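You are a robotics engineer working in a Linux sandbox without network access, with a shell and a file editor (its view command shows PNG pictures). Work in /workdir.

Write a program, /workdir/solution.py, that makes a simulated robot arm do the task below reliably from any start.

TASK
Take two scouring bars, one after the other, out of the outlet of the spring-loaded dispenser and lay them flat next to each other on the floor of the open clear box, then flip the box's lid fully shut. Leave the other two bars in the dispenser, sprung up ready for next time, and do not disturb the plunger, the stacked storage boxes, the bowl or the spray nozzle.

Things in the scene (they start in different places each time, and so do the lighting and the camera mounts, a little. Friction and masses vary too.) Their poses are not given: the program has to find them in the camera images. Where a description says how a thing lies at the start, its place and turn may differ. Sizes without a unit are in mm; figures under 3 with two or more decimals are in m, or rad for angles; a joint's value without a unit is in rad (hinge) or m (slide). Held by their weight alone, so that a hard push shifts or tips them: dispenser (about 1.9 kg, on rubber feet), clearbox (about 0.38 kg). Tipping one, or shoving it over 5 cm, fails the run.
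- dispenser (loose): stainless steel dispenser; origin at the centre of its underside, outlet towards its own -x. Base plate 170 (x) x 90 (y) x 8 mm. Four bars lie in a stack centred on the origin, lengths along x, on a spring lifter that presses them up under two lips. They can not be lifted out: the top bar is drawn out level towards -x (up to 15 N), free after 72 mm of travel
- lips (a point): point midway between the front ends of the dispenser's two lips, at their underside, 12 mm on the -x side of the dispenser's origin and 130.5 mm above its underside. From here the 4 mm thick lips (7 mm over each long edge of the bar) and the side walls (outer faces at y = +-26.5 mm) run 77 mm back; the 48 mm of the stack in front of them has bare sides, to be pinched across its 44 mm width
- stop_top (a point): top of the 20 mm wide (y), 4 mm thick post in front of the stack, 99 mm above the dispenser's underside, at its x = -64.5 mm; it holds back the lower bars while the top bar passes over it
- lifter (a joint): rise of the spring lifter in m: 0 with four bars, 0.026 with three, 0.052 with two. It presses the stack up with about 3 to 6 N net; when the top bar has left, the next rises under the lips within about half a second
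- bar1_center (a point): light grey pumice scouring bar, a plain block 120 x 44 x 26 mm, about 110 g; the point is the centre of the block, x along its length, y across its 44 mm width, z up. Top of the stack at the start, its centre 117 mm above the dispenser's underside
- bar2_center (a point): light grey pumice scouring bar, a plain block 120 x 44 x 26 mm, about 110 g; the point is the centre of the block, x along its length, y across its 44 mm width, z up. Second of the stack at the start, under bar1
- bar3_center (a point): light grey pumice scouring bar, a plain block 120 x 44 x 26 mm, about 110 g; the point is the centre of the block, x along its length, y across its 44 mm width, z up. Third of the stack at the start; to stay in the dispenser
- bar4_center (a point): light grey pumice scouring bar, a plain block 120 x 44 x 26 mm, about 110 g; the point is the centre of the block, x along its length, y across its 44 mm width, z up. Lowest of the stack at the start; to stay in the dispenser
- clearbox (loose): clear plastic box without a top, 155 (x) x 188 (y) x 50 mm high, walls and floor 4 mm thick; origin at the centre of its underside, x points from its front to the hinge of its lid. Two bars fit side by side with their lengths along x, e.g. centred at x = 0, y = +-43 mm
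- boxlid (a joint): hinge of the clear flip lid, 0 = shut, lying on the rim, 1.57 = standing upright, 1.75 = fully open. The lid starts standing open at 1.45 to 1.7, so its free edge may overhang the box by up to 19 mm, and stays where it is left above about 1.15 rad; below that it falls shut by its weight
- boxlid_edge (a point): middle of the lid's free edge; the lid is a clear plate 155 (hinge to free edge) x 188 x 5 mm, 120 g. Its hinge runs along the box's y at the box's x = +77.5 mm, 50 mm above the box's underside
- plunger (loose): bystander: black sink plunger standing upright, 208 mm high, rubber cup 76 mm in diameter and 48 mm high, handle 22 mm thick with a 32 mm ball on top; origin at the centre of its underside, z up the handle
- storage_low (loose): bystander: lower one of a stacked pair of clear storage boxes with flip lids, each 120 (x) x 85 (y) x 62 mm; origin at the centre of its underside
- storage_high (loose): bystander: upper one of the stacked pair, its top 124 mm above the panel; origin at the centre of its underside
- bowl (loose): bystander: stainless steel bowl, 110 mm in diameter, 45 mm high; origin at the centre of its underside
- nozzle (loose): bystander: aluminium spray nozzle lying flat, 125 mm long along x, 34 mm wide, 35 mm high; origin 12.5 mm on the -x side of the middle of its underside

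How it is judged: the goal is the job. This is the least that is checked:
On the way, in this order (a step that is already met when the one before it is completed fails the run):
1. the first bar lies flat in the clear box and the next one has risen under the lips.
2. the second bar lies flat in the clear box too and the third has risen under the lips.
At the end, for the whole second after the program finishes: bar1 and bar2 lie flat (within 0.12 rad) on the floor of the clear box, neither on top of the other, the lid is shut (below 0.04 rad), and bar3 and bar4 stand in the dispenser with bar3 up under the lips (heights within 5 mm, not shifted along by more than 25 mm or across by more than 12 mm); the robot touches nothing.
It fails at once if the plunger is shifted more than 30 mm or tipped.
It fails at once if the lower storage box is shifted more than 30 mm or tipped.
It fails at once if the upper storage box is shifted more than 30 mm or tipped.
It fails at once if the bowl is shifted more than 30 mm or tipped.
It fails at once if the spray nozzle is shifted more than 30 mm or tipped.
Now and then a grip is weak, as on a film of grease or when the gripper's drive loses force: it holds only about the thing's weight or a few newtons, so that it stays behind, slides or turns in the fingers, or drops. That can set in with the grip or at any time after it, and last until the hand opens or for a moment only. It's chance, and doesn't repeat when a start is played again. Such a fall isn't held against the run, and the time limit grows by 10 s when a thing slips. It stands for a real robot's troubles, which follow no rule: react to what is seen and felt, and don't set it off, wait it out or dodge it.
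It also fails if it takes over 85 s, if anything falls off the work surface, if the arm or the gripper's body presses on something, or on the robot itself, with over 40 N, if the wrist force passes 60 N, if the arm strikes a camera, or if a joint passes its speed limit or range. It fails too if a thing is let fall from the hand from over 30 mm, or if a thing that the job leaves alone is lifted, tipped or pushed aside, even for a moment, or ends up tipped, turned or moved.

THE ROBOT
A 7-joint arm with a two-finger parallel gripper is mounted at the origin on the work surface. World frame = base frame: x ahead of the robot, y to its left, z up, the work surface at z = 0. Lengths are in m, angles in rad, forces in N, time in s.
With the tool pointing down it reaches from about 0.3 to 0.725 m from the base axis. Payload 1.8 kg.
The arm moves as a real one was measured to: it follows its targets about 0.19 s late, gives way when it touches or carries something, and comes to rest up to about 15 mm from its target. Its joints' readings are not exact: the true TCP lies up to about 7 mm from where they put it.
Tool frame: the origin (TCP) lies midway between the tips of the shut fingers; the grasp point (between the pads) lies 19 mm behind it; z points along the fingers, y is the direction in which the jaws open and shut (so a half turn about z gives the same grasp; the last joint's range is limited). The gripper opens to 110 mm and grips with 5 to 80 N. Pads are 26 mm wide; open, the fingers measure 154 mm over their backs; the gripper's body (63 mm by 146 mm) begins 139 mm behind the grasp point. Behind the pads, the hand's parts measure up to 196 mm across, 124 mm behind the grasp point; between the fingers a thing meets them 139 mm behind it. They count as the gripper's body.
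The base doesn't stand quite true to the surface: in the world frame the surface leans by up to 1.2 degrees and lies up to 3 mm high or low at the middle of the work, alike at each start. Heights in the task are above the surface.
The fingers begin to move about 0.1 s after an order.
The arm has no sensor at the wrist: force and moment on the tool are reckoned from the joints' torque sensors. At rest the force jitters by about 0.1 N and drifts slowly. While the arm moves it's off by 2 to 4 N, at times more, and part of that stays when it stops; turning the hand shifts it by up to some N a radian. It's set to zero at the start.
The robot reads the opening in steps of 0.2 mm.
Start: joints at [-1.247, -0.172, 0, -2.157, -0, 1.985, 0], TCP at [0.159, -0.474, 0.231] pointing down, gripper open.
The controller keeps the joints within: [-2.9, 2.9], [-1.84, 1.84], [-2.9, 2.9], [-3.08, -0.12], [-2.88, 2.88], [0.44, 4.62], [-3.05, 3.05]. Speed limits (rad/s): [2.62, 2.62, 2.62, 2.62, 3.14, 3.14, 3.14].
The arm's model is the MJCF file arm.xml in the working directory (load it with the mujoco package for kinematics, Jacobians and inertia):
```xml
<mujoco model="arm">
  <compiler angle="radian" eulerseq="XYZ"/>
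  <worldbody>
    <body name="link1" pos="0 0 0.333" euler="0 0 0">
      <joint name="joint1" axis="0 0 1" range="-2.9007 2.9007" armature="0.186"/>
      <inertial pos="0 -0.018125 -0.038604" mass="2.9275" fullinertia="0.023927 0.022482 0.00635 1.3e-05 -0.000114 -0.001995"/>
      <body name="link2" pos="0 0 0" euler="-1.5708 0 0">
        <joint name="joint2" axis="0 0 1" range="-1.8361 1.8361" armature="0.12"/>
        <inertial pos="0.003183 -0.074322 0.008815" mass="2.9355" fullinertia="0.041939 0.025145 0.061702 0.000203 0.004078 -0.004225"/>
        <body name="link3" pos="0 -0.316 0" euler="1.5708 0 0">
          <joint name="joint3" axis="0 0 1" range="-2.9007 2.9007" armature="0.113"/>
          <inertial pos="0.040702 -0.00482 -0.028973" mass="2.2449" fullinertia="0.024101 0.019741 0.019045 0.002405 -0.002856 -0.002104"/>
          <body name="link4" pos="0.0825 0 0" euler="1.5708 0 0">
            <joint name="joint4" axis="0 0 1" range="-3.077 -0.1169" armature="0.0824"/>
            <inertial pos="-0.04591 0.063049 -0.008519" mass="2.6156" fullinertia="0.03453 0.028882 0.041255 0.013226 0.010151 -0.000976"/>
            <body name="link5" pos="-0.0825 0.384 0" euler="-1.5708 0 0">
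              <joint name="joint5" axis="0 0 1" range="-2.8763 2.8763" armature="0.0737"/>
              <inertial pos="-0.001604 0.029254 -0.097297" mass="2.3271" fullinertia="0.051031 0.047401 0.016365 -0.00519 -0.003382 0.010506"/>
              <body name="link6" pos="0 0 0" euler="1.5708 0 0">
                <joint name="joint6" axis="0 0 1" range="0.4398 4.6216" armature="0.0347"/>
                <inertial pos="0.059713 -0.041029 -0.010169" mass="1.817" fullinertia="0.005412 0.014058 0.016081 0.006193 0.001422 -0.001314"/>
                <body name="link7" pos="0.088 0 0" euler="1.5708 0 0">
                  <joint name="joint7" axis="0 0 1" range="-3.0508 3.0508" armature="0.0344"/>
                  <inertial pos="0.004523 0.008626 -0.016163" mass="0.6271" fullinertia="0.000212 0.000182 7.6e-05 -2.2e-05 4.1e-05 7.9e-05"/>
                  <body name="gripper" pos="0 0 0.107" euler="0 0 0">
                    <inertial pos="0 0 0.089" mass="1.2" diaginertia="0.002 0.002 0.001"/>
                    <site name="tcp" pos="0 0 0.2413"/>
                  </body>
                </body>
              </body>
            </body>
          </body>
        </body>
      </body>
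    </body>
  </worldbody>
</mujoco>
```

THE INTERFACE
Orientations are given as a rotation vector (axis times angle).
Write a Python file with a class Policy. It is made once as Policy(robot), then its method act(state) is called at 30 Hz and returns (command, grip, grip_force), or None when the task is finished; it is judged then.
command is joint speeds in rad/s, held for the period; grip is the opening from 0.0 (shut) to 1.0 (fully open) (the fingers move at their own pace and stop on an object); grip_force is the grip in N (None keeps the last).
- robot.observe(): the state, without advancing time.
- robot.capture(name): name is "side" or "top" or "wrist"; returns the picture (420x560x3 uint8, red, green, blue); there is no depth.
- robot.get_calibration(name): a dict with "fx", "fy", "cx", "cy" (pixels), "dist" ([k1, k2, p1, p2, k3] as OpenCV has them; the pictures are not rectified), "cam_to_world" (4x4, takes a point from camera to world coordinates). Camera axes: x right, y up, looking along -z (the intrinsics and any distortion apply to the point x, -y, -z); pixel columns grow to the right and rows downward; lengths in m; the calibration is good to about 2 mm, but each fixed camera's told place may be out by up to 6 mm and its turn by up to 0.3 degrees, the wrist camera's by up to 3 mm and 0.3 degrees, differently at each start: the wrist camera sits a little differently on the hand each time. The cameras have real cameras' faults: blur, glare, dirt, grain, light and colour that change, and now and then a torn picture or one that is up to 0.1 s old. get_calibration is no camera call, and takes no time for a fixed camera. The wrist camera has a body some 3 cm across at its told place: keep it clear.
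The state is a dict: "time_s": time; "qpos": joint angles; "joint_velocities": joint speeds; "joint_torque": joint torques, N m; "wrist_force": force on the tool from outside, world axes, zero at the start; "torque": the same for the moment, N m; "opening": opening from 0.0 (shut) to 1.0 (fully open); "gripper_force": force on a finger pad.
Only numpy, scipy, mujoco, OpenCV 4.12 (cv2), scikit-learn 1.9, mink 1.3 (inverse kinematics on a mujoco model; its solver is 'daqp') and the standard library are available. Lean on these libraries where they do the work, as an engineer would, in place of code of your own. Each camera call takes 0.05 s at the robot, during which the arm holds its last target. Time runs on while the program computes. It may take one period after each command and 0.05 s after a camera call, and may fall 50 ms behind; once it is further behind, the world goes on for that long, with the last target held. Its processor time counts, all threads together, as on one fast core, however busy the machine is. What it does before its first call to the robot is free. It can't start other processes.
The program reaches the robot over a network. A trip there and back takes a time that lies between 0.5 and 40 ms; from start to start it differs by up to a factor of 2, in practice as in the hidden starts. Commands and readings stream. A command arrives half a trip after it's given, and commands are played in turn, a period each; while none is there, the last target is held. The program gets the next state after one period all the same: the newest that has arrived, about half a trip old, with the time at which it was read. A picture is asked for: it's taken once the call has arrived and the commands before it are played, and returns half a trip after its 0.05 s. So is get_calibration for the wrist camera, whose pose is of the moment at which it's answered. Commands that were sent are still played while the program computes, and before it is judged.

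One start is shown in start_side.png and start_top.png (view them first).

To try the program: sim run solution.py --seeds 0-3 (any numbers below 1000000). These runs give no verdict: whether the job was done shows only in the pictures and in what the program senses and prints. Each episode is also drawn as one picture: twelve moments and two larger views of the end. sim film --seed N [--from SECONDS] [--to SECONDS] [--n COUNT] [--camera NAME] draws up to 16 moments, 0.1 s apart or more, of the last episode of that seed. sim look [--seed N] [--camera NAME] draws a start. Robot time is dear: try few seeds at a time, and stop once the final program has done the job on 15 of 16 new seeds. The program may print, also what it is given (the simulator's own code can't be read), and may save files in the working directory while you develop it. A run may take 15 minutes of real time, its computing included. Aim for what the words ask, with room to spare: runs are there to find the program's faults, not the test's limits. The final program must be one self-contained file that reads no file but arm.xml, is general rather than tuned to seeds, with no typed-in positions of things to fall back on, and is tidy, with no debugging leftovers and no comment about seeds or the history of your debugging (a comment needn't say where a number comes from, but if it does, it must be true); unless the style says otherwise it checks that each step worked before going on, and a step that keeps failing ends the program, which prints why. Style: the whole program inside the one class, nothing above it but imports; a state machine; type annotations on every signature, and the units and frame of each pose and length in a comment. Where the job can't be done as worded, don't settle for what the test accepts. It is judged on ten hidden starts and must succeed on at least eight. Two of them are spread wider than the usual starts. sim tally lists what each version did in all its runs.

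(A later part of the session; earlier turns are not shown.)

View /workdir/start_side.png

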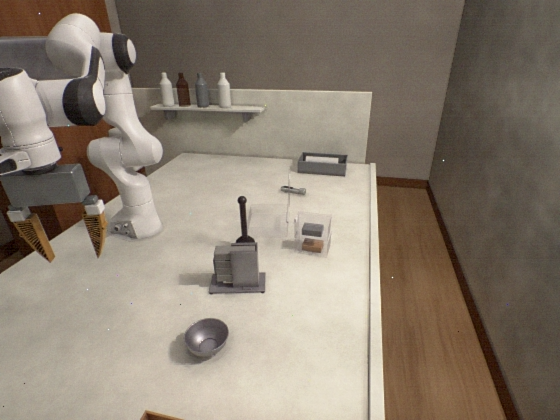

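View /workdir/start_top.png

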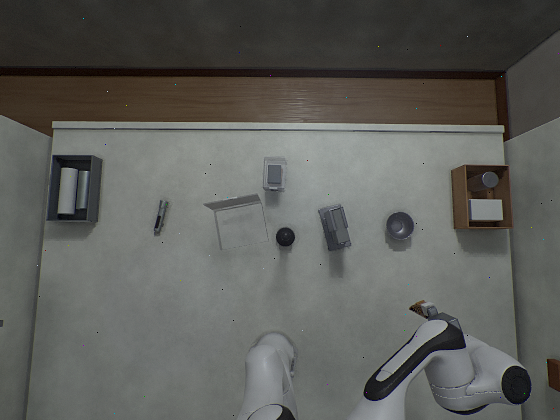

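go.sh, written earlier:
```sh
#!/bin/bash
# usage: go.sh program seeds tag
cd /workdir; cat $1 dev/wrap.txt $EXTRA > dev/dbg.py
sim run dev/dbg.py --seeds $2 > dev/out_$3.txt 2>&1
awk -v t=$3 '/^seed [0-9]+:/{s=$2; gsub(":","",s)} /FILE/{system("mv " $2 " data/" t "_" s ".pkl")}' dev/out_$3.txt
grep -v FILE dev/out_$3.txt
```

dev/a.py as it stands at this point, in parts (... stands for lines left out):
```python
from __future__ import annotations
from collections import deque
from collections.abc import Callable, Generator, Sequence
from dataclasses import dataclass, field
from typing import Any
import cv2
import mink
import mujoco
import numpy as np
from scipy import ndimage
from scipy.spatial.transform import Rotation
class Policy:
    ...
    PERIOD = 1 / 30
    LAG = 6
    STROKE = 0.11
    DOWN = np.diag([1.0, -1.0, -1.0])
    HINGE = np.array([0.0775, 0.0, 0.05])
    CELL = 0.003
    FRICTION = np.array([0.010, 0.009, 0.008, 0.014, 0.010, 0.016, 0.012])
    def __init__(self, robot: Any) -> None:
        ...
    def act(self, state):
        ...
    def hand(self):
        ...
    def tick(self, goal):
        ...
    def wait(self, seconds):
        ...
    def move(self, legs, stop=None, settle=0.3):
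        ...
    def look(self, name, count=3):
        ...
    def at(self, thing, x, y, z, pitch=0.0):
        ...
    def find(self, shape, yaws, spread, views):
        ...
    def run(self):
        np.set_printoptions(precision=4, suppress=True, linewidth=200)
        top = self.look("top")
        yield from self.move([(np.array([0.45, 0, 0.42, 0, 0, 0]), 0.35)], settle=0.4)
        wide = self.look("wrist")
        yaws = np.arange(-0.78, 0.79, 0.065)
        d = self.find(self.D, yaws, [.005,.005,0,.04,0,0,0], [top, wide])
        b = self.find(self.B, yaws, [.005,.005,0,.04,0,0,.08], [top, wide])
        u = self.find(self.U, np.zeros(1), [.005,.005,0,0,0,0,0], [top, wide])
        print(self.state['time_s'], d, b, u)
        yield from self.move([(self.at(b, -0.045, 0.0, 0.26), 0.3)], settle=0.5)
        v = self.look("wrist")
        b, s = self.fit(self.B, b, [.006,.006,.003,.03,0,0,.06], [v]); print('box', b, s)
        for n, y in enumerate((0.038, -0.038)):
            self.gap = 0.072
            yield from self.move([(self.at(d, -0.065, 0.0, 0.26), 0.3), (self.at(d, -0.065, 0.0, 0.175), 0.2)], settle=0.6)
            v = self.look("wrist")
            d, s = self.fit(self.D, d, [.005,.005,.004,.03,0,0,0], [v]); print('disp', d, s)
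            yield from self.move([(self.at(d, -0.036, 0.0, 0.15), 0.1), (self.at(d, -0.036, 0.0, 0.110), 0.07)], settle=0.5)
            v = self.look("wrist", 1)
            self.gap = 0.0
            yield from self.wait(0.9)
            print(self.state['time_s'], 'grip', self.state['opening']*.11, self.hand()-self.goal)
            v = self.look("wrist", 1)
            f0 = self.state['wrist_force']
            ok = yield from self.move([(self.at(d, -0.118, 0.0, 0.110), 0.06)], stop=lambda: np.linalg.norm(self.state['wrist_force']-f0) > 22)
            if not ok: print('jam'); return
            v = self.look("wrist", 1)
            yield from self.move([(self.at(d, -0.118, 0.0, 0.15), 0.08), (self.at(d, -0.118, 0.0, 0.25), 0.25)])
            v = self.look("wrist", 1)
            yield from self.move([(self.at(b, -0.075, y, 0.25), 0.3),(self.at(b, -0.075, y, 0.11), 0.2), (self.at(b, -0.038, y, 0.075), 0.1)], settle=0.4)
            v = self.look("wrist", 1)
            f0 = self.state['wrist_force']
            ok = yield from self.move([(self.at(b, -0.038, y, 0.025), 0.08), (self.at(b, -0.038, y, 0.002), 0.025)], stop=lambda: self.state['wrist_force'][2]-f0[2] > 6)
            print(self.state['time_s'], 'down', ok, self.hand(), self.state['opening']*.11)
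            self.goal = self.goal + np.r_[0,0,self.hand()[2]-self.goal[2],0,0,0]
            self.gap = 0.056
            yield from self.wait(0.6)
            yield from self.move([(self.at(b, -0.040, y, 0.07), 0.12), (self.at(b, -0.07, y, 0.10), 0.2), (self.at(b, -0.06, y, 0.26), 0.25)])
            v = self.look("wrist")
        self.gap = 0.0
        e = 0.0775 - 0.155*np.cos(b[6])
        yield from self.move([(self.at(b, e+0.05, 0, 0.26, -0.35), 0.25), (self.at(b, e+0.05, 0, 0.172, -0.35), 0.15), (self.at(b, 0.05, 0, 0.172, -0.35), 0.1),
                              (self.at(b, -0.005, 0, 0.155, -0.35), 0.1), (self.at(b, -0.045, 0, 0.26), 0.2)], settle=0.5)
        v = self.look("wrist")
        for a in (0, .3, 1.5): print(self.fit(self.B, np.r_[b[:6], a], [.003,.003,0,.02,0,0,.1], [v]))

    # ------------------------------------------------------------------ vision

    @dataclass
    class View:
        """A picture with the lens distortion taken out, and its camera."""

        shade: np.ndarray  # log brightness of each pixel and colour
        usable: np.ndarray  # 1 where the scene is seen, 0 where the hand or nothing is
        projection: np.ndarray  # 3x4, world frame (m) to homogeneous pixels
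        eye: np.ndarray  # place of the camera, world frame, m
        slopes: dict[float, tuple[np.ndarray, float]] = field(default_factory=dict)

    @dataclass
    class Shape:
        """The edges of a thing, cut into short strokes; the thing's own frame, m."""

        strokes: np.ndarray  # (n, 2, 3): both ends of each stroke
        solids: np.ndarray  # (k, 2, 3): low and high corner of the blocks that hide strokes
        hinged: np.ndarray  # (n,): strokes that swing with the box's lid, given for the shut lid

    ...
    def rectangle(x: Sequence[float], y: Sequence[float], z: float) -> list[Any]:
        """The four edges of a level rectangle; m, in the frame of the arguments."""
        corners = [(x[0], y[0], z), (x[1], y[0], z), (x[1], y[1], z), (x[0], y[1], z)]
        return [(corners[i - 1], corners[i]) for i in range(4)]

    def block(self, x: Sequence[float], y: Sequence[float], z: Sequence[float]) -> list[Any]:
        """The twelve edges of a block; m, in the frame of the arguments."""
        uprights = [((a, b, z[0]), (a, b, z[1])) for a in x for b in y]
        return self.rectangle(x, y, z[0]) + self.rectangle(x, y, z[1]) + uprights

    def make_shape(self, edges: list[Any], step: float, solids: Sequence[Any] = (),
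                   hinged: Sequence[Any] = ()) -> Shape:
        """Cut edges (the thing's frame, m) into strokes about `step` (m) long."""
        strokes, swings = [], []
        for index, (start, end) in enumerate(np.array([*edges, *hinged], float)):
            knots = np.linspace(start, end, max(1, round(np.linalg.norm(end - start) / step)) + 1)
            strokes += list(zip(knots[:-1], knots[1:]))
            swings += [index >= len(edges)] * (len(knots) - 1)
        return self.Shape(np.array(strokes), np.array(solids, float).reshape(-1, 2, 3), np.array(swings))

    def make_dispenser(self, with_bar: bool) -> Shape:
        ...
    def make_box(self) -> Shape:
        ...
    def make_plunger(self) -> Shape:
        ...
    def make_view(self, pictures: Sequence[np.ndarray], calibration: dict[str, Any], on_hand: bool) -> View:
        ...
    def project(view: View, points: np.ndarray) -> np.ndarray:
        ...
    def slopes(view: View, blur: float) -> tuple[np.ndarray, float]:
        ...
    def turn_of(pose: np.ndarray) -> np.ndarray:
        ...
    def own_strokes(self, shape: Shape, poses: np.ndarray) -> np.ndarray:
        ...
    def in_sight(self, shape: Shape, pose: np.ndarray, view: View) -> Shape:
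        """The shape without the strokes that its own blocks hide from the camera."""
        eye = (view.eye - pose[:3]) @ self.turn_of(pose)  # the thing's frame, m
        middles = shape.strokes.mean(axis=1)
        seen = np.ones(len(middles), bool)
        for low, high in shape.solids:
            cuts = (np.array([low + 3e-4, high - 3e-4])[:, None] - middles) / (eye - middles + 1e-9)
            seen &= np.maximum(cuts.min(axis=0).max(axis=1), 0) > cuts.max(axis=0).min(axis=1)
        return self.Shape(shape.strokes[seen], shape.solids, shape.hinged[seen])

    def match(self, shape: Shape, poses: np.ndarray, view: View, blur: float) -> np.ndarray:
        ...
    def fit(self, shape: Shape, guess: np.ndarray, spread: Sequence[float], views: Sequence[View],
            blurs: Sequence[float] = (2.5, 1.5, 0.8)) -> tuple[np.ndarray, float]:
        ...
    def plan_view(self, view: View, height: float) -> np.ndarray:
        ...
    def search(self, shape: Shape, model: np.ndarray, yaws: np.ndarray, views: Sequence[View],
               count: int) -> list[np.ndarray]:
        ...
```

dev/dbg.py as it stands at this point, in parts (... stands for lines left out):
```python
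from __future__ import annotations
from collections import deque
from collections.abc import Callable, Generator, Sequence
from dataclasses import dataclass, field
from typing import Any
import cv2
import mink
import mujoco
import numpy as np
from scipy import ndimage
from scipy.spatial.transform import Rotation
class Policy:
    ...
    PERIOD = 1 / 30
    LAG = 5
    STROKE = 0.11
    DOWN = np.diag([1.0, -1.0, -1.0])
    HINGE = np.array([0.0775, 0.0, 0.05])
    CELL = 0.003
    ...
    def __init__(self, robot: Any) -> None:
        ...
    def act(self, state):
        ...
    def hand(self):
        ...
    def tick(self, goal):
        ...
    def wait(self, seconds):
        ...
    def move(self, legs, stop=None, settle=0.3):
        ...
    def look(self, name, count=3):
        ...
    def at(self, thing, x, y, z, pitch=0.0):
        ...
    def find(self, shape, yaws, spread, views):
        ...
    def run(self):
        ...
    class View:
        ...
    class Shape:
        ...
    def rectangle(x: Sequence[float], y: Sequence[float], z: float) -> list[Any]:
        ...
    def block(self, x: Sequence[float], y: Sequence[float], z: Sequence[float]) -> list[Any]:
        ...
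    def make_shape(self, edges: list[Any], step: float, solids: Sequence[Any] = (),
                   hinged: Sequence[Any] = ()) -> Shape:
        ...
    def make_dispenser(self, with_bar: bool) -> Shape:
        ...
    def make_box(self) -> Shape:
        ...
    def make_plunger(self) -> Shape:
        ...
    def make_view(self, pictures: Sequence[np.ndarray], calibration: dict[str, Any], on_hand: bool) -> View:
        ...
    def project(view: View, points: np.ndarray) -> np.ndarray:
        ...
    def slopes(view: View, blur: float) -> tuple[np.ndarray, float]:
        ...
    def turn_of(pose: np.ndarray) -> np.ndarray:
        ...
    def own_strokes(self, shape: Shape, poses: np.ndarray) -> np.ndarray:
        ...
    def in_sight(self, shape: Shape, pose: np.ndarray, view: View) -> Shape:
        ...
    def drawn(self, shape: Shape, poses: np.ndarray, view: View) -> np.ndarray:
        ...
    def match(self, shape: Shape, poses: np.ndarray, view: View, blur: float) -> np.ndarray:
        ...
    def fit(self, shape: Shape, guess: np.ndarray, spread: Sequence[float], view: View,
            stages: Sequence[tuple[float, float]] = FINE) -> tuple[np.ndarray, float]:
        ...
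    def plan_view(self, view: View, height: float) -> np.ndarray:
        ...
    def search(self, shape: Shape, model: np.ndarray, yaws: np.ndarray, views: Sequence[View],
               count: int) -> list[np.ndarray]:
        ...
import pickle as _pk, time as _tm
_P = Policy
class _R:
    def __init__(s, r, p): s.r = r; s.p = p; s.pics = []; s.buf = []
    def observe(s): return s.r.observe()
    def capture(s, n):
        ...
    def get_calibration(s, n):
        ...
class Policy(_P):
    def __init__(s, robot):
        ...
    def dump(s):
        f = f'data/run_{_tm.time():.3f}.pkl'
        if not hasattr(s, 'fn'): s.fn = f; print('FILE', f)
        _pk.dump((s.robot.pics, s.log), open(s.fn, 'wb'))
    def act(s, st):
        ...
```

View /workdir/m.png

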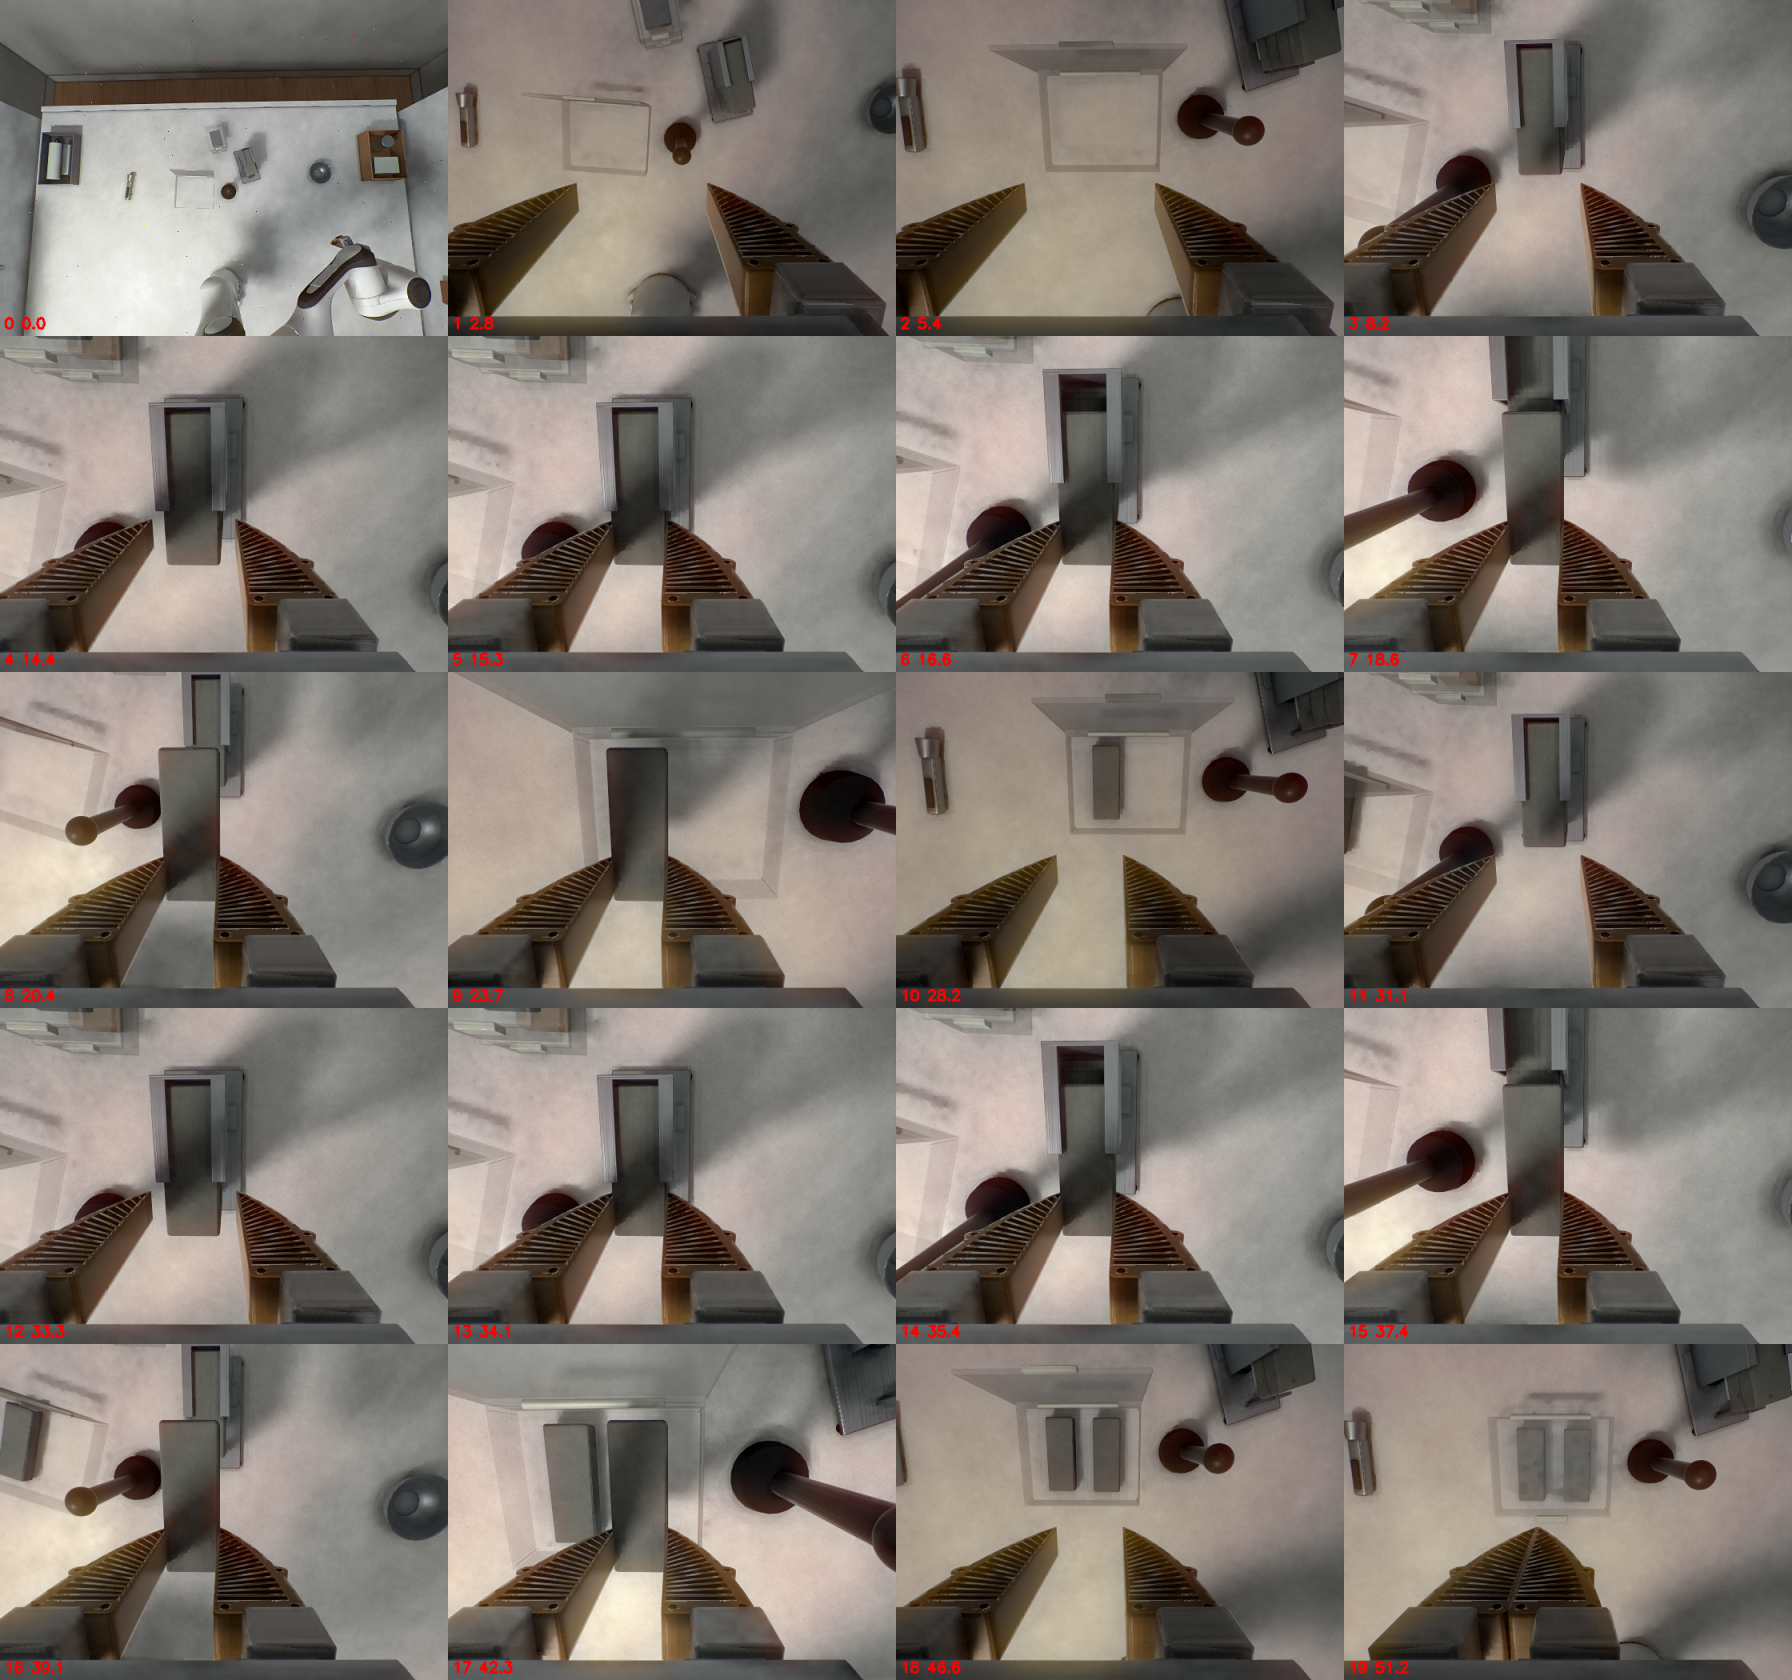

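```bash
cd /workdir; cat > solution.py <<'E'
from __future__ import annotations

import itertools
from collections import Counter, deque
from collections.abc import Callable, Generator, Sequence
from dataclasses import dataclass, field, replace
from enum import Enum, auto
from typing import Any

import cv2
import mink
import mujoco
import numpy as np
from scipy import ndimage
from scipy.spatial.transform import Rotation


class Policy:
    """Draws two scouring bars from the dispenser, lays them in the clear box and shuts its lid.

    A state machine: each stage is a generator that yields one command a period and returns the next stage.
    Things are found by fitting models of their edges to the pictures.

    A pose is (x, y, z, yaw, pitch, roll) in m and rad; the box's pose has the lid's angle as a seventh entry.
    The frames of the things are those of the task. The hand frame has its origin at the TCP, x towards the
    wrist camera, y along the jaws and z up the fingers, so a hand that points down has no pitch or roll.
    """

    class Stage(Enum):
        SURVEY = auto()  # find the dispenser, the box and the plunger
        AIM = auto()  # measure the dispenser and its top bar from close by
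        GRIP = auto()  # pinch the top bar
        DRAW = auto()  # pull it out from under the lips
        CARRY = auto()  # take it to the box
        LAY = auto()  # put it on the box's floor
        INSPECT = auto()  # see that it lies flat
        SEARCH = auto()  # find a bar that fell
        TOPPLE = auto()  # push over a bar that lies on its narrow side
        PICK_UP = auto()  # take a fallen bar
        SHUT = auto()  # flip the lid
        REVIEW = auto()  # see that the next bar has sprung up
        DONE = auto()
        FAILED = auto()

    @dataclass
    class View:
        """A picture with the lens distortion taken out, and its camera; world frame unless rebased."""

        shade: np.ndarray  # log brightness of each pixel
        usable: np.ndarray  # 1 where the scene is seen, 0 on the hand and at the picture's rim
        projection: np.ndarray  # 3x4, from the view's frame (m) to homogeneous pixels
        eye: np.ndarray  # place of the camera in the view's frame, m
        slopes: dict[float, tuple[np.ndarray, float]] = field(default_factory=dict)  # by blur

    @dataclass
    class Shape:
        """The edges of a thing, cut into short strokes; the thing's own frame, m."""

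        strokes: np.ndarray  # (n, 2, 3): both ends of each stroke
        solids: np.ndarray  # (k, 2, 3): low and high corners of the blocks that can hide strokes
        hinged: np.ndarray  # (n,): marks the strokes of the lid, which are given for the shut lid

    Command = tuple[np.ndarray, float, float]  # joint speeds (rad/s), opening (0 to 1), grip force (N)
    Steps = Generator[Command, None, Any]

    PERIOD = 1 / 30  # s
    MOST_FAILURES = 4  # of any one stage

    # The arm's servo, as fitted to logged moves: a spring and damper on each joint and on the flange.
    JOINT_SPRING = np.array([40.0, 30.0, 50.0, 25.0, 35.0, 25.0, 10.0])  # N m/rad
    JOINT_DAMPER = np.array([5.6, 7.8, 5.1, 5.8, 3.0, 2.4, 1.2])  # N m s/rad
    JOINT_FRICTION = np.array([0.66, 0.84, 0.62, 0.89, 0.48, 0.62, 0.40])  # N m
    FLANGE_SPRING = np.repeat([400.0, 15.0], 3)  # N/m, N m/rad
    FLANGE_DAMPER = np.repeat([37.0, 2.0], 3)  # N s/m, N m s/rad
    LAG = 5  # periods from a command to the reading that shows it

    TOOL_AXES = np.diag([1.0, -1.0, -1.0])  # between the tool frame and the hand frame
    STROKE = 0.11  # widest gap of the jaws, m
    FIRM, SOFT = 60.0, 5.0  # grip forces, N: to hold a bar, and to let it swivel
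    PINCH = np.array([0.0, 0.0, 0.009])  # middle of the pads' contact with a bar; hand frame, m
    SEAT = np.array([0.034, 0.0, 0.005, 0.0, 0.0, 0.0])  # pose of a well-held bar; hand frame, m and rad

    BAR = np.array([0.06, 0.022, 0.013])  # half sizes; bar frame, m
    LIPS_TOP = 0.1345  # z in the dispenser frame, m
    TOP_BAR = 0.1175  # z of the top bar's centre in the dispenser frame, m
    FREE = 0.072  # travel along the dispenser's -x that frees a bar, m
    HINGE = np.array([0.0775, 0.0, 0.05])  # box frame, m
    LID = 0.155  # from the hinge to the lid's free edge, m
    FLOOR = 0.004  # z of the box's floor in the box frame, m
    CLEAR = 0.26  # world z at which the empty hand passes over everything, m
    CLEAR_LADEN = 0.315  # world z at which even a bar that hangs down does, m

    CELL = 0.003  # spacing of the search grid in the world's x and y, m
    # Rounds of a fit: (how far the tried poses shift the edges, blur), both in pixels.
    ROUGH = ((2.0, 1.5), (1.0, 1.5), (0.6, 0.8), (0.3, 0.8))
    WIDE = ((10.0, 4.0), (5.0, 4.0), (3.0, 2.5), (1.5, 1.5))
    FINE = ((1.2, 1.5), (0.8, 1.5), (0.6, 0.8), (0.4, 0.8), (0.25, 0.8), (0.12, 0.8))
    FULL = ((6.0, 2.5), (3.0, 2.5), (2.0, 1.5)) + FINE

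    def __init__(self, robot: Any) -> None:
        cv2.setNumThreads(1)
        self.robot = robot
        self.random = np.random.default_rng(0)
        self.state: dict[str, Any] = {}
        self.stage = self.Stage.SURVEY
        self.steps = self.run()
        self.failures: Counter[Policy.Stage] = Counter()

        model = mujoco.MjModel.from_xml_path("arm.xml")
        self.planned, self.sensed = mink.Configuration(model), mink.Configuration(model)
        self.reach = mink.FrameTask("tcp", "site", position_cost=1.0, orientation_cost=0.5)
        self.elbow = mink.PostureTask(model, cost=np.array([0, 0, 0.05, 0, 0, 0, 0]), gain=0.1)
        self.elbow.set_target(np.zeros(7))
        self.limits = [mink.ConfigurationLimit(model, min_distance_from_limits=0.06)]
        self.plan: deque[np.ndarray] = deque(maxlen=self.LAG + 1)  # the last planned joint angles, rad
        self.target = np.zeros(7)  # the servo's joint target, rad
        self.friction = np.zeros(7)  # torque given against the joints' friction, N m
        self.trim = np.zeros(7)  # integral torque, N m
        self.wanted_force: np.ndarray | None = None  # world frame, N; if set, held along the hand's y and z
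        self.goal = np.zeros(6)  # planned hand pose; world frame, m and rad
        self.home = np.zeros(6)  # hand pose at the start; world frame, m and rad
        self.gap, self.squeeze = self.STROKE, self.FIRM  # m, N

        # World x and y of the search grid, m: the arm's reach and a rim round it.
        self.grid = np.meshgrid(np.arange(0.12, 0.85, self.CELL), np.arange(-0.66, 0.66, self.CELL), indexing="ij")
        self.lips_shape, self.dispenser_shape, self.top_bar_shape = self.dispenser_shapes()
        self.box_shape, self.lid_shape = self.box_shapes()
        self.plunger_shape = self.round_shape(((0.038, 0.008), (0.016, 0.192)))
        self.bar_shape = self.make_shape(self.block(*zip(-self.BAR, self.BAR)), 0.014, [(-self.BAR, self.BAR)])

        self.first_top: Policy.View | None = None  # the scene before anything was moved
        self.dispenser, self.box, self.plunger = np.zeros(6), np.zeros(7), np.zeros(6)  # world frame, m and rad
        self.lips_level: float | None = None  # world z of the lips' top as felt, m
        self.drawn_out = 0.0  # the top bar's travel along the dispenser's -x, m
        self.held = self.SEAT.copy()  # pose of the bar in the jaws; hand frame, m and rad
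        self.spot = 0.0  # y in the box frame at which this bar is to lie, m
        self.fallen = np.zeros(6)  # pose of a fallen bar; world frame, m and rad
        self.laid: list[np.ndarray] = []  # poses of the bars that lie in the box; box frame, m and rad

    def act(self, state: dict[str, Any]) -> Command | None:
        self.state = state
        return next(self.steps, None)

    # ------------------------------------------------------------------ state machine

    def run(self) -> Steps:
        self.target = np.array(self.state["qpos"])
        self.plan.extend([self.target] * (self.LAG + 1))
        self.planned.update(self.target)
        self.goal = self.home = self.hand()
        stages = self.Stage
        handlers = {stages.SURVEY: self.survey, stages.AIM: self.aim, stages.GRIP: self.grip,
                    stages.DRAW: self.draw, stages.CARRY: self.carry, stages.LAY: self.lay,
                    stages.INSPECT: self.inspect, stages.SEARCH: self.search, stages.TOPPLE: self.topple,
                    stages.PICK_UP: self.pick_up, stages.SHUT: self.shut, stages.REVIEW: self.review}
        while self.stage in handlers:
            self.stage = yield from handlers[self.stage]()
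        if self.stage is stages.DONE:
            print("Done: two bars lie in the box, its lid is shut and the next bar is ready.")

    def failed(self, why: str, remedy: Stage) -> Stage:
        """Count a failure of the present stage; go on with the remedy unless the stage keeps failing."""
        self.failures[self.stage] += 1
        if self.failures[self.stage] >= self.MOST_FAILURES:
            print(f"Giving up, {self.stage.name} keeps failing: {why}.")
            return self.Stage.FAILED
        print(f"{self.state['time_s']:.1f} s, {self.stage.name}: {why}; on to {remedy.name}.")
        return remedy

    def survey(self) -> Steps:
        if self.first_top is None:
            self.first_top = self.look("top")
        overlook = np.array([0.45 - 0.04 * self.failures[self.stage], 0, 0.42, 0, 0, 0])  # world frame, m and rad
        yield from self.move([(overlook, 0.35)], settle=0.45)
        views = [self.first_top, self.look("wrist")]
        yaws = np.arange(-0.78, 0.79, 0.065)  # both face the robot; rad
        (from_top, self.dispenser), dispenser_match = self.find(
            self.dispenser_shape, np.zeros(6), yaws, (0.005, 0.005, 0, 0.04, 0, 0), views)
        (_, self.plunger), plunger_match = self.find(
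            self.plunger_shape, np.zeros(6), np.zeros(1), (0.005, 0.005, 0, 0, 0, 0), views)
        # Shift the top camera's told place so that it agrees with the wrist camera.
        views[0] = self.rebased(views[0], (from_top - self.dispenser) * (1, 1, 0, 0, 0, 0))
        box_spread = (0.005, 0.005, 0, 0.04, 0, 0, 0.08)  # m, rad
        (_, self.box), box_match = self.find(self.box_shape, np.r_[np.zeros(6), 1.57], yaws, box_spread, views)
        if min(dispenser_match, plunger_match, box_match) < 0.3:
            return self.failed("the dispenser, the box or the plunger can't be made out", self.Stage.SURVEY)
        self.first_top = views[0]
        self.box, _ = self.fit(self.box_shape, self.box, box_spread, views, self.FULL)
        yield from self.measure_box(0.006)
        return self.Stage.AIM

    def aim(self) -> Steps:
        trouble = yield from self.measure_dispenser()
        if trouble:
            return self.failed(trouble, self.Stage.AIM)
        if self.lips_level is None:
            self.gap = 0.038  # m; sets a fingertip on each lip
            yield from self.move([(self.at(self.dispenser, 0.005, 0, 0.165), 0.15),
                                  (self.at(self.dispenser, 0.005, 0, 0.145), 0.07)], settle=0.2)
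            if not (yield from self.touch([(self.at(self.dispenser, 0.005, 0, 0.122), 0.018)], 4.0)):
                return self.failed("the lips weren't felt where they were seen", self.Stage.AIM)
            self.lips_level = self.hand()[2] + 0.0005  # the fingertips give a little
            self.dispenser[2] = self.lips_level - self.LIPS_TOP
            yield from self.move([(self.at(self.dispenser, 0, 0, 0.155), 0.1)], settle=0)
        return self.Stage.GRIP

    def grip(self) -> Steps:
        self.gap, self.held = 0.07, self.SEAT.copy()
        yield from self.move([(self.at_outlet(self.drawn_out, 0.038), 0.12)], settle=0)
        if (yield from self.touch([(self.at_outlet(self.drawn_out), 0.07)], 9.0, settle=0.4)):
            return self.failed("the fingers met something on the way down", self.Stage.AIM)
        return self.Stage.DRAW

    def draw(self) -> Steps:
        """Pull while bearing down a little: a bar pulled up against the lips wedges and drags the dispenser."""
        trim = self.trim.copy()
        self.wanted_force = self.state["wrist_force"] + np.array([0, 0, 2.0])
        self.gap, self.squeeze = 0.0, self.FIRM
        yield from self.wait(0.55)
        trouble = yield from self.pull_in_legs()
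        if trouble:
            self.gap = 0.07
            yield from self.wait(0.4)
        self.wanted_force, self.trim = None, trim
        if trouble:
            return self.failed(trouble, self.Stage.AIM if self.drawn_out < self.FREE else self.Stage.SEARCH)
        yield from self.move([(self.goal + (0, 0, 0.035, 0, 0, 0), 0.08)], settle=0)
        return self.Stage.CARRY

    def pull_in_legs(self) -> Steps:
        """Draw the bar free, looking after each leg whether it came along; returns what went wrong, if anything."""
        travel = self.drawn_out  # the hand's, along the dispenser's -x, m
        while self.drawn_out < self.FREE + 0.004:
            if not self.holding():
                return "the bar isn't between the fingers"
            left = self.FREE + 0.009 - self.drawn_out  # m
            travel += left if left < 0.034 else 0.026
            if not (yield from self.move([(self.at_outlet(travel), 0.05)], self.force_passes(18.0), settle=0.2)):
                return "the bar is jammed"
            view = self.look("wrist")
            before = self.dispenser
            seen, _ = self.fit(self.lips_shape, np.zeros(6), (0.008, 0.002, 0.001, 0.01, 0, 0),
                               [self.rebased(view, before)], self.FULL)
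            if self.drawn_out < 0.04 and seen[0] < -0.008:
                self.dispenser = self.compose(before, seen)
                return "the dispenser came along"
            if not self.holding():
                return "the bar slid out of the fingers"
            self.measure_held(view)
            self.drawn_out = -self.relative(before, self.compose(self.hand(), self.held))[0]
            if self.held[0] > self.SEAT[0] + 0.008 and self.drawn_out < self.FREE - 0.006:
                return "the bar stays behind in the fingers"
        return None

    def carry(self) -> Steps:
        self.spot = self.choose_spot()
        over = self.at(self.box, -0.075, self.spot, self.CLEAR_LADEN)
        yield from self.move(self.route(over, self.CLEAR_LADEN) + [(self.at(self.box, -0.075, self.spot, 0.17), 0.25)])
        if not self.holding():
            return self.failed("the bar fell", self.Stage.SEARCH)
        self.measure_held(self.look("wrist"))
        return self.Stage.LAY

    def lay(self) -> Steps:
        """Lower the bar to the floor; one that has turned in the jaws lands far end first and is swivelled flat."""
        turned = self.held[4]  # rad, far end down
        lean = -np.clip(turned, -0.05, 0.5)  # the hand's pitch, rad
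        slope = max(turned + lean, 0.0)  # the bar's pitch, rad
        yield from self.move([(self.laying(slope, lean, -0.035, 0.095), 0.2),
                              (self.laying(slope, lean, 0, 0.058), 0.12)], settle=0.25)
        if not self.holding():
            return self.failed("the bar fell", self.Stage.SEARCH)
        self.measure_held(self.look("wrist"))
        if abs(self.held[4] - turned) > 0.15:
            return self.failed("the bar turned in the fingers", self.Stage.LAY)
        if abs(turned) > 0.2:
            yield from self.touch([(self.laying(slope, lean, 0, 0.001), 0.05)], 6.0)
            self.squeeze = self.SOFT
            arc = [(self.laying(slope * share, max(lean, -0.1) * (1 - share) + lean * share, 0, 0), 0.06)
                   for share in np.linspace(1, 0, 8)]
            yield from self.touch(arc, 8.0)
            slope, lean = 0.0, max(lean, -0.1)
            yield from self.touch([(self.laying(slope, lean, 0, -0.008), 0.02)], 4.0)
        else:
            yield from self.touch([(self.laying(0, lean, 0, 0.012), 0.08), (self.laying(0, lean, 0, -0.01), 0.02)], 5.0)
            if self.hand()[2] > self.laying(0, lean, 0, 0.007)[2]:  # landed early, on one end
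                self.squeeze = self.SOFT
                yield from self.wait(0.3)
                yield from self.touch([(self.laying(0, lean, 0, -0.008), 0.025)], 5.0)
        self.gap = 0.056
        yield from self.wait(0.4)
        yield from self.move([(self.goal + (0, 0, 0.06, 0, 0, 0), 0.15),
                              (self.at(self.box, -0.065, self.spot, 0.12), 0.2)], settle=0)
        return self.Stage.INSPECT

    def inspect(self) -> Steps:
        view = yield from self.measure_box(0.003)
        expected = np.array([0, self.spot, self.FLOOR + self.BAR[2], 0, 0, 0])  # box frame, m and rad
        bar, match = self.fit(self.bar_shape, expected, (0.008, 0.006, 0.004, 0.05, 0.04, 0.04),
                              [self.rebased(view, self.box)], self.FULL)
        if match < 0.9 or not self.lies_well(bar):
            return self.failed("the bar doesn't lie flat at its spot", self.Stage.SEARCH)
        return self.count_laid(bar)

    def search(self) -> Steps:
        """Find the bar as a new dark patch in the top picture, then measure it from two sides with the wrist camera."""
        self.gap = self.STROKE
        aside = np.r_[self.home[:2], self.CLEAR, self.home[3:]]  # world frame, m and rad
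        yield from self.move([(np.r_[self.goal[:2], max(self.goal[2], self.CLEAR), self.goal[3:]], 0.25),
                              (np.array([0.4, min(self.goal[1], -0.25), self.CLEAR, -0.6, 0, 0]), 0.45),
                              (aside, 0.45)], settle=0.1)
        top = replace(self.look("top"), projection=self.first_top.projection, eye=self.first_top.eye)
        patches = self.new_patches(top)
        if not patches:
            return self.failed("no fallen bar is to be seen", self.Stage.SEARCH)
        pixel, yaw = patches[self.failures[self.stage] % len(patches)]
        x, y, _ = self.on_level(top, pixel, 0.02)
        views = []
        for side in (-0.06, 0.1):  # m along the world's y
            ahead = np.array([max(x - 0.07, 0.3), y + side, self.CLEAR, 0, 0, 0])  # world frame, m and rad
            legs = [] if views else [(np.array([0.36, min(y + side, -0.25), self.CLEAR, -0.5, 0, 0]), 0.45)]
            yield from self.move(legs + [(ahead, 0.35)], settle=0.45)
            views.append(self.look("wrist"))
        self.fallen, match = self.fit_fallen(top, pixel, yaw, views)
        if match < 0.7:
            return self.failed("what was seen from above isn't the bar", self.Stage.SEARCH)
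        if np.linalg.norm(self.fallen[:2] - self.box[:2]) < 0.2:
            self.box, _ = self.fit(self.box_shape, self.box, (0.005, 0.005, 0, 0.04, 0, 0, 0.05), views, self.FULL)
        in_box = self.relative(self.box, self.fallen)
        if self.lies_well(in_box):
            return self.count_laid(in_box)
        return self.Stage.TOPPLE if abs(self.turn_of(self.fallen)[2, 1]) > 0.75 else self.Stage.PICK_UP

    def topple(self) -> Steps:
        self.gap = 0.0
        length = self.turn_of(self.fallen)[:, 0]  # world frame
        bar = np.r_[self.fallen[:3], np.arctan(length[1] / length[0]), 0, 0]  # level; world frame, m and rad
        pushes = [[self.at(bar, x, -side * 0.03, 0.013), self.at(bar, x, side * 0.022, 0.013)]
                  for x in (0, -0.025, 0.025) for side in (-1, 1)]
        start, end = max(pushes, key=lambda push: min(0.02, *map(self.clearance, push)))
        if min(self.clearance(start), self.clearance(end)) < 0:
            print("Giving up: the fallen bar lies on its side where the hand has no room to push it over.")
            return self.Stage.FAILED
        yield from self.move(self.route(start + (0, 0, 0.06, 0, 0, 0), self.CLEAR), settle=0.1)
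        if not (yield from self.touch([(start, 0.08)], 6.0)):
            yield from self.move([(end, 0.05)], self.force_passes(8.0), settle=0.1)
        views = []
        for side in (-0.05, 0.09):  # m along the world's y
            ahead = np.array([max(bar[0] - 0.07, 0.3), bar[1] + side, self.CLEAR, 0, 0, 0])  # world frame, m and rad
            self.gap = 0.0
            yield from self.move(self.route(ahead, self.CLEAR), settle=0.45)
        return self.failed("the bar lay on its side and was pushed over", self.Stage.SEARCH)

    def pick_up(self) -> Steps:
        grasps = self.grasps(self.fallen)
        grasp, self.held = max(grasps, key=lambda pair: min(self.clearance(pair[0], 0.066), 0.008))
        if self.clearance(grasp, 0.066) < -0.004:
            print("Giving up: the fallen bar lies where the hand has no room to take it.")
            return self.Stage.FAILED
        self.gap, self.squeeze = 0.066, self.FIRM
        above = self.compose(grasp, np.array([0, 0, 0.06, 0, 0, 0]))
        yield from self.move(self.route(above, self.CLEAR), settle=0.2)
        yield from self.touch([(grasp, 0.06)], 7.0, settle=0.3)
        self.gap = 0.0
        yield from self.wait(0.6)
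        if not self.holding():
            self.gap = 0.066
            yield from self.wait(0.4)
            return self.failed("the fingers missed the bar", self.Stage.SEARCH)
        yield from self.move([(above, 0.1)], settle=0)
        return self.Stage.CARRY

    def shut(self) -> Steps:
        """Reach behind the lid and draw its edge forward until it falls shut."""
        self.gap = 0.0
        edge = self.HINGE[0] - self.LID * np.cos(np.clip(self.box[6], 1.4, 1.75))  # x in the box frame, m
        behind = max(edge + 0.055, 0.125) + 0.01 * self.failures[self.stage]  # x in the box frame, m
        lean = -0.35  # rad; keeps the wrist within reach
        yield from self.move([(self.at(self.box, behind, 0, self.CLEAR, lean), 0.25),
                              (self.at(self.box, behind, 0, 0.172, lean), 0.15),
                              (self.at(self.box, 0.05, 0, 0.172, lean), 0.12),
                              (self.at(self.box, -0.005, 0, 0.155, lean), 0.1),
                              (self.at(self.box, -0.02, 0, self.CLEAR), 0.2),
                              (self.at(self.box, -0.05, 0.03, self.CLEAR), 0.2)], settle=0.45)
        angles = np.arange(0, 1.8, 0.01)  # rad
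        poses = np.column_stack([np.tile(self.box[:6], (len(angles), 1)), angles])  # world frame, m and rad
        self.box[6] = angles[self.match(self.lid_shape, poses, self.look("wrist"), 1.5).mean(axis=1).argmax()]
        if self.box[6] > 0.12:
            return self.failed(f"the lid stands at {self.box[6]:.2f} rad", self.Stage.SHUT)
        return self.Stage.REVIEW

    def review(self) -> Steps:
        trouble = yield from self.measure_dispenser()
        if not trouble and self.drawn_out > 0.02:
            trouble = "the next bar sticks out of the dispenser"
        return self.failed(trouble, self.Stage.REVIEW) if trouble else self.Stage.DONE

    # ------------------------------------------------------------------ measuring

    def measure_box(self, doubt: float) -> Steps:
        """Look down into the box and refine its pose, which may be `doubt` (m) off; returns the view."""
        yield from self.move(self.route(self.at(self.box, -0.05, 0, self.CLEAR), self.CLEAR), settle=0.4)
        view = self.look("wrist")
        box, match = self.fit(self.box_shape, self.box, (doubt, doubt, doubt / 2, 0.025, 0, 0, 0.04), [view], self.FULL)
        if match > 0.4:  # glare can wash the clear box out
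            self.box = box
        return view

    def measure_dispenser(self) -> Steps:
        """Refine the dispenser's pose and its top bar's travel from close by; returns what is wrong, if anything."""
        self.gap = 0.07
        near = np.linalg.norm(self.goal[:2] - self.dispenser[:2]) < 0.13 and self.goal[2] < 0.2
        outlook = self.at(self.dispenser, -0.06, 0, 0.178)
        yield from self.move(self.route(outlook, outlook[2] if near else self.CLEAR), settle=0.45)
        view = self.look("wrist")
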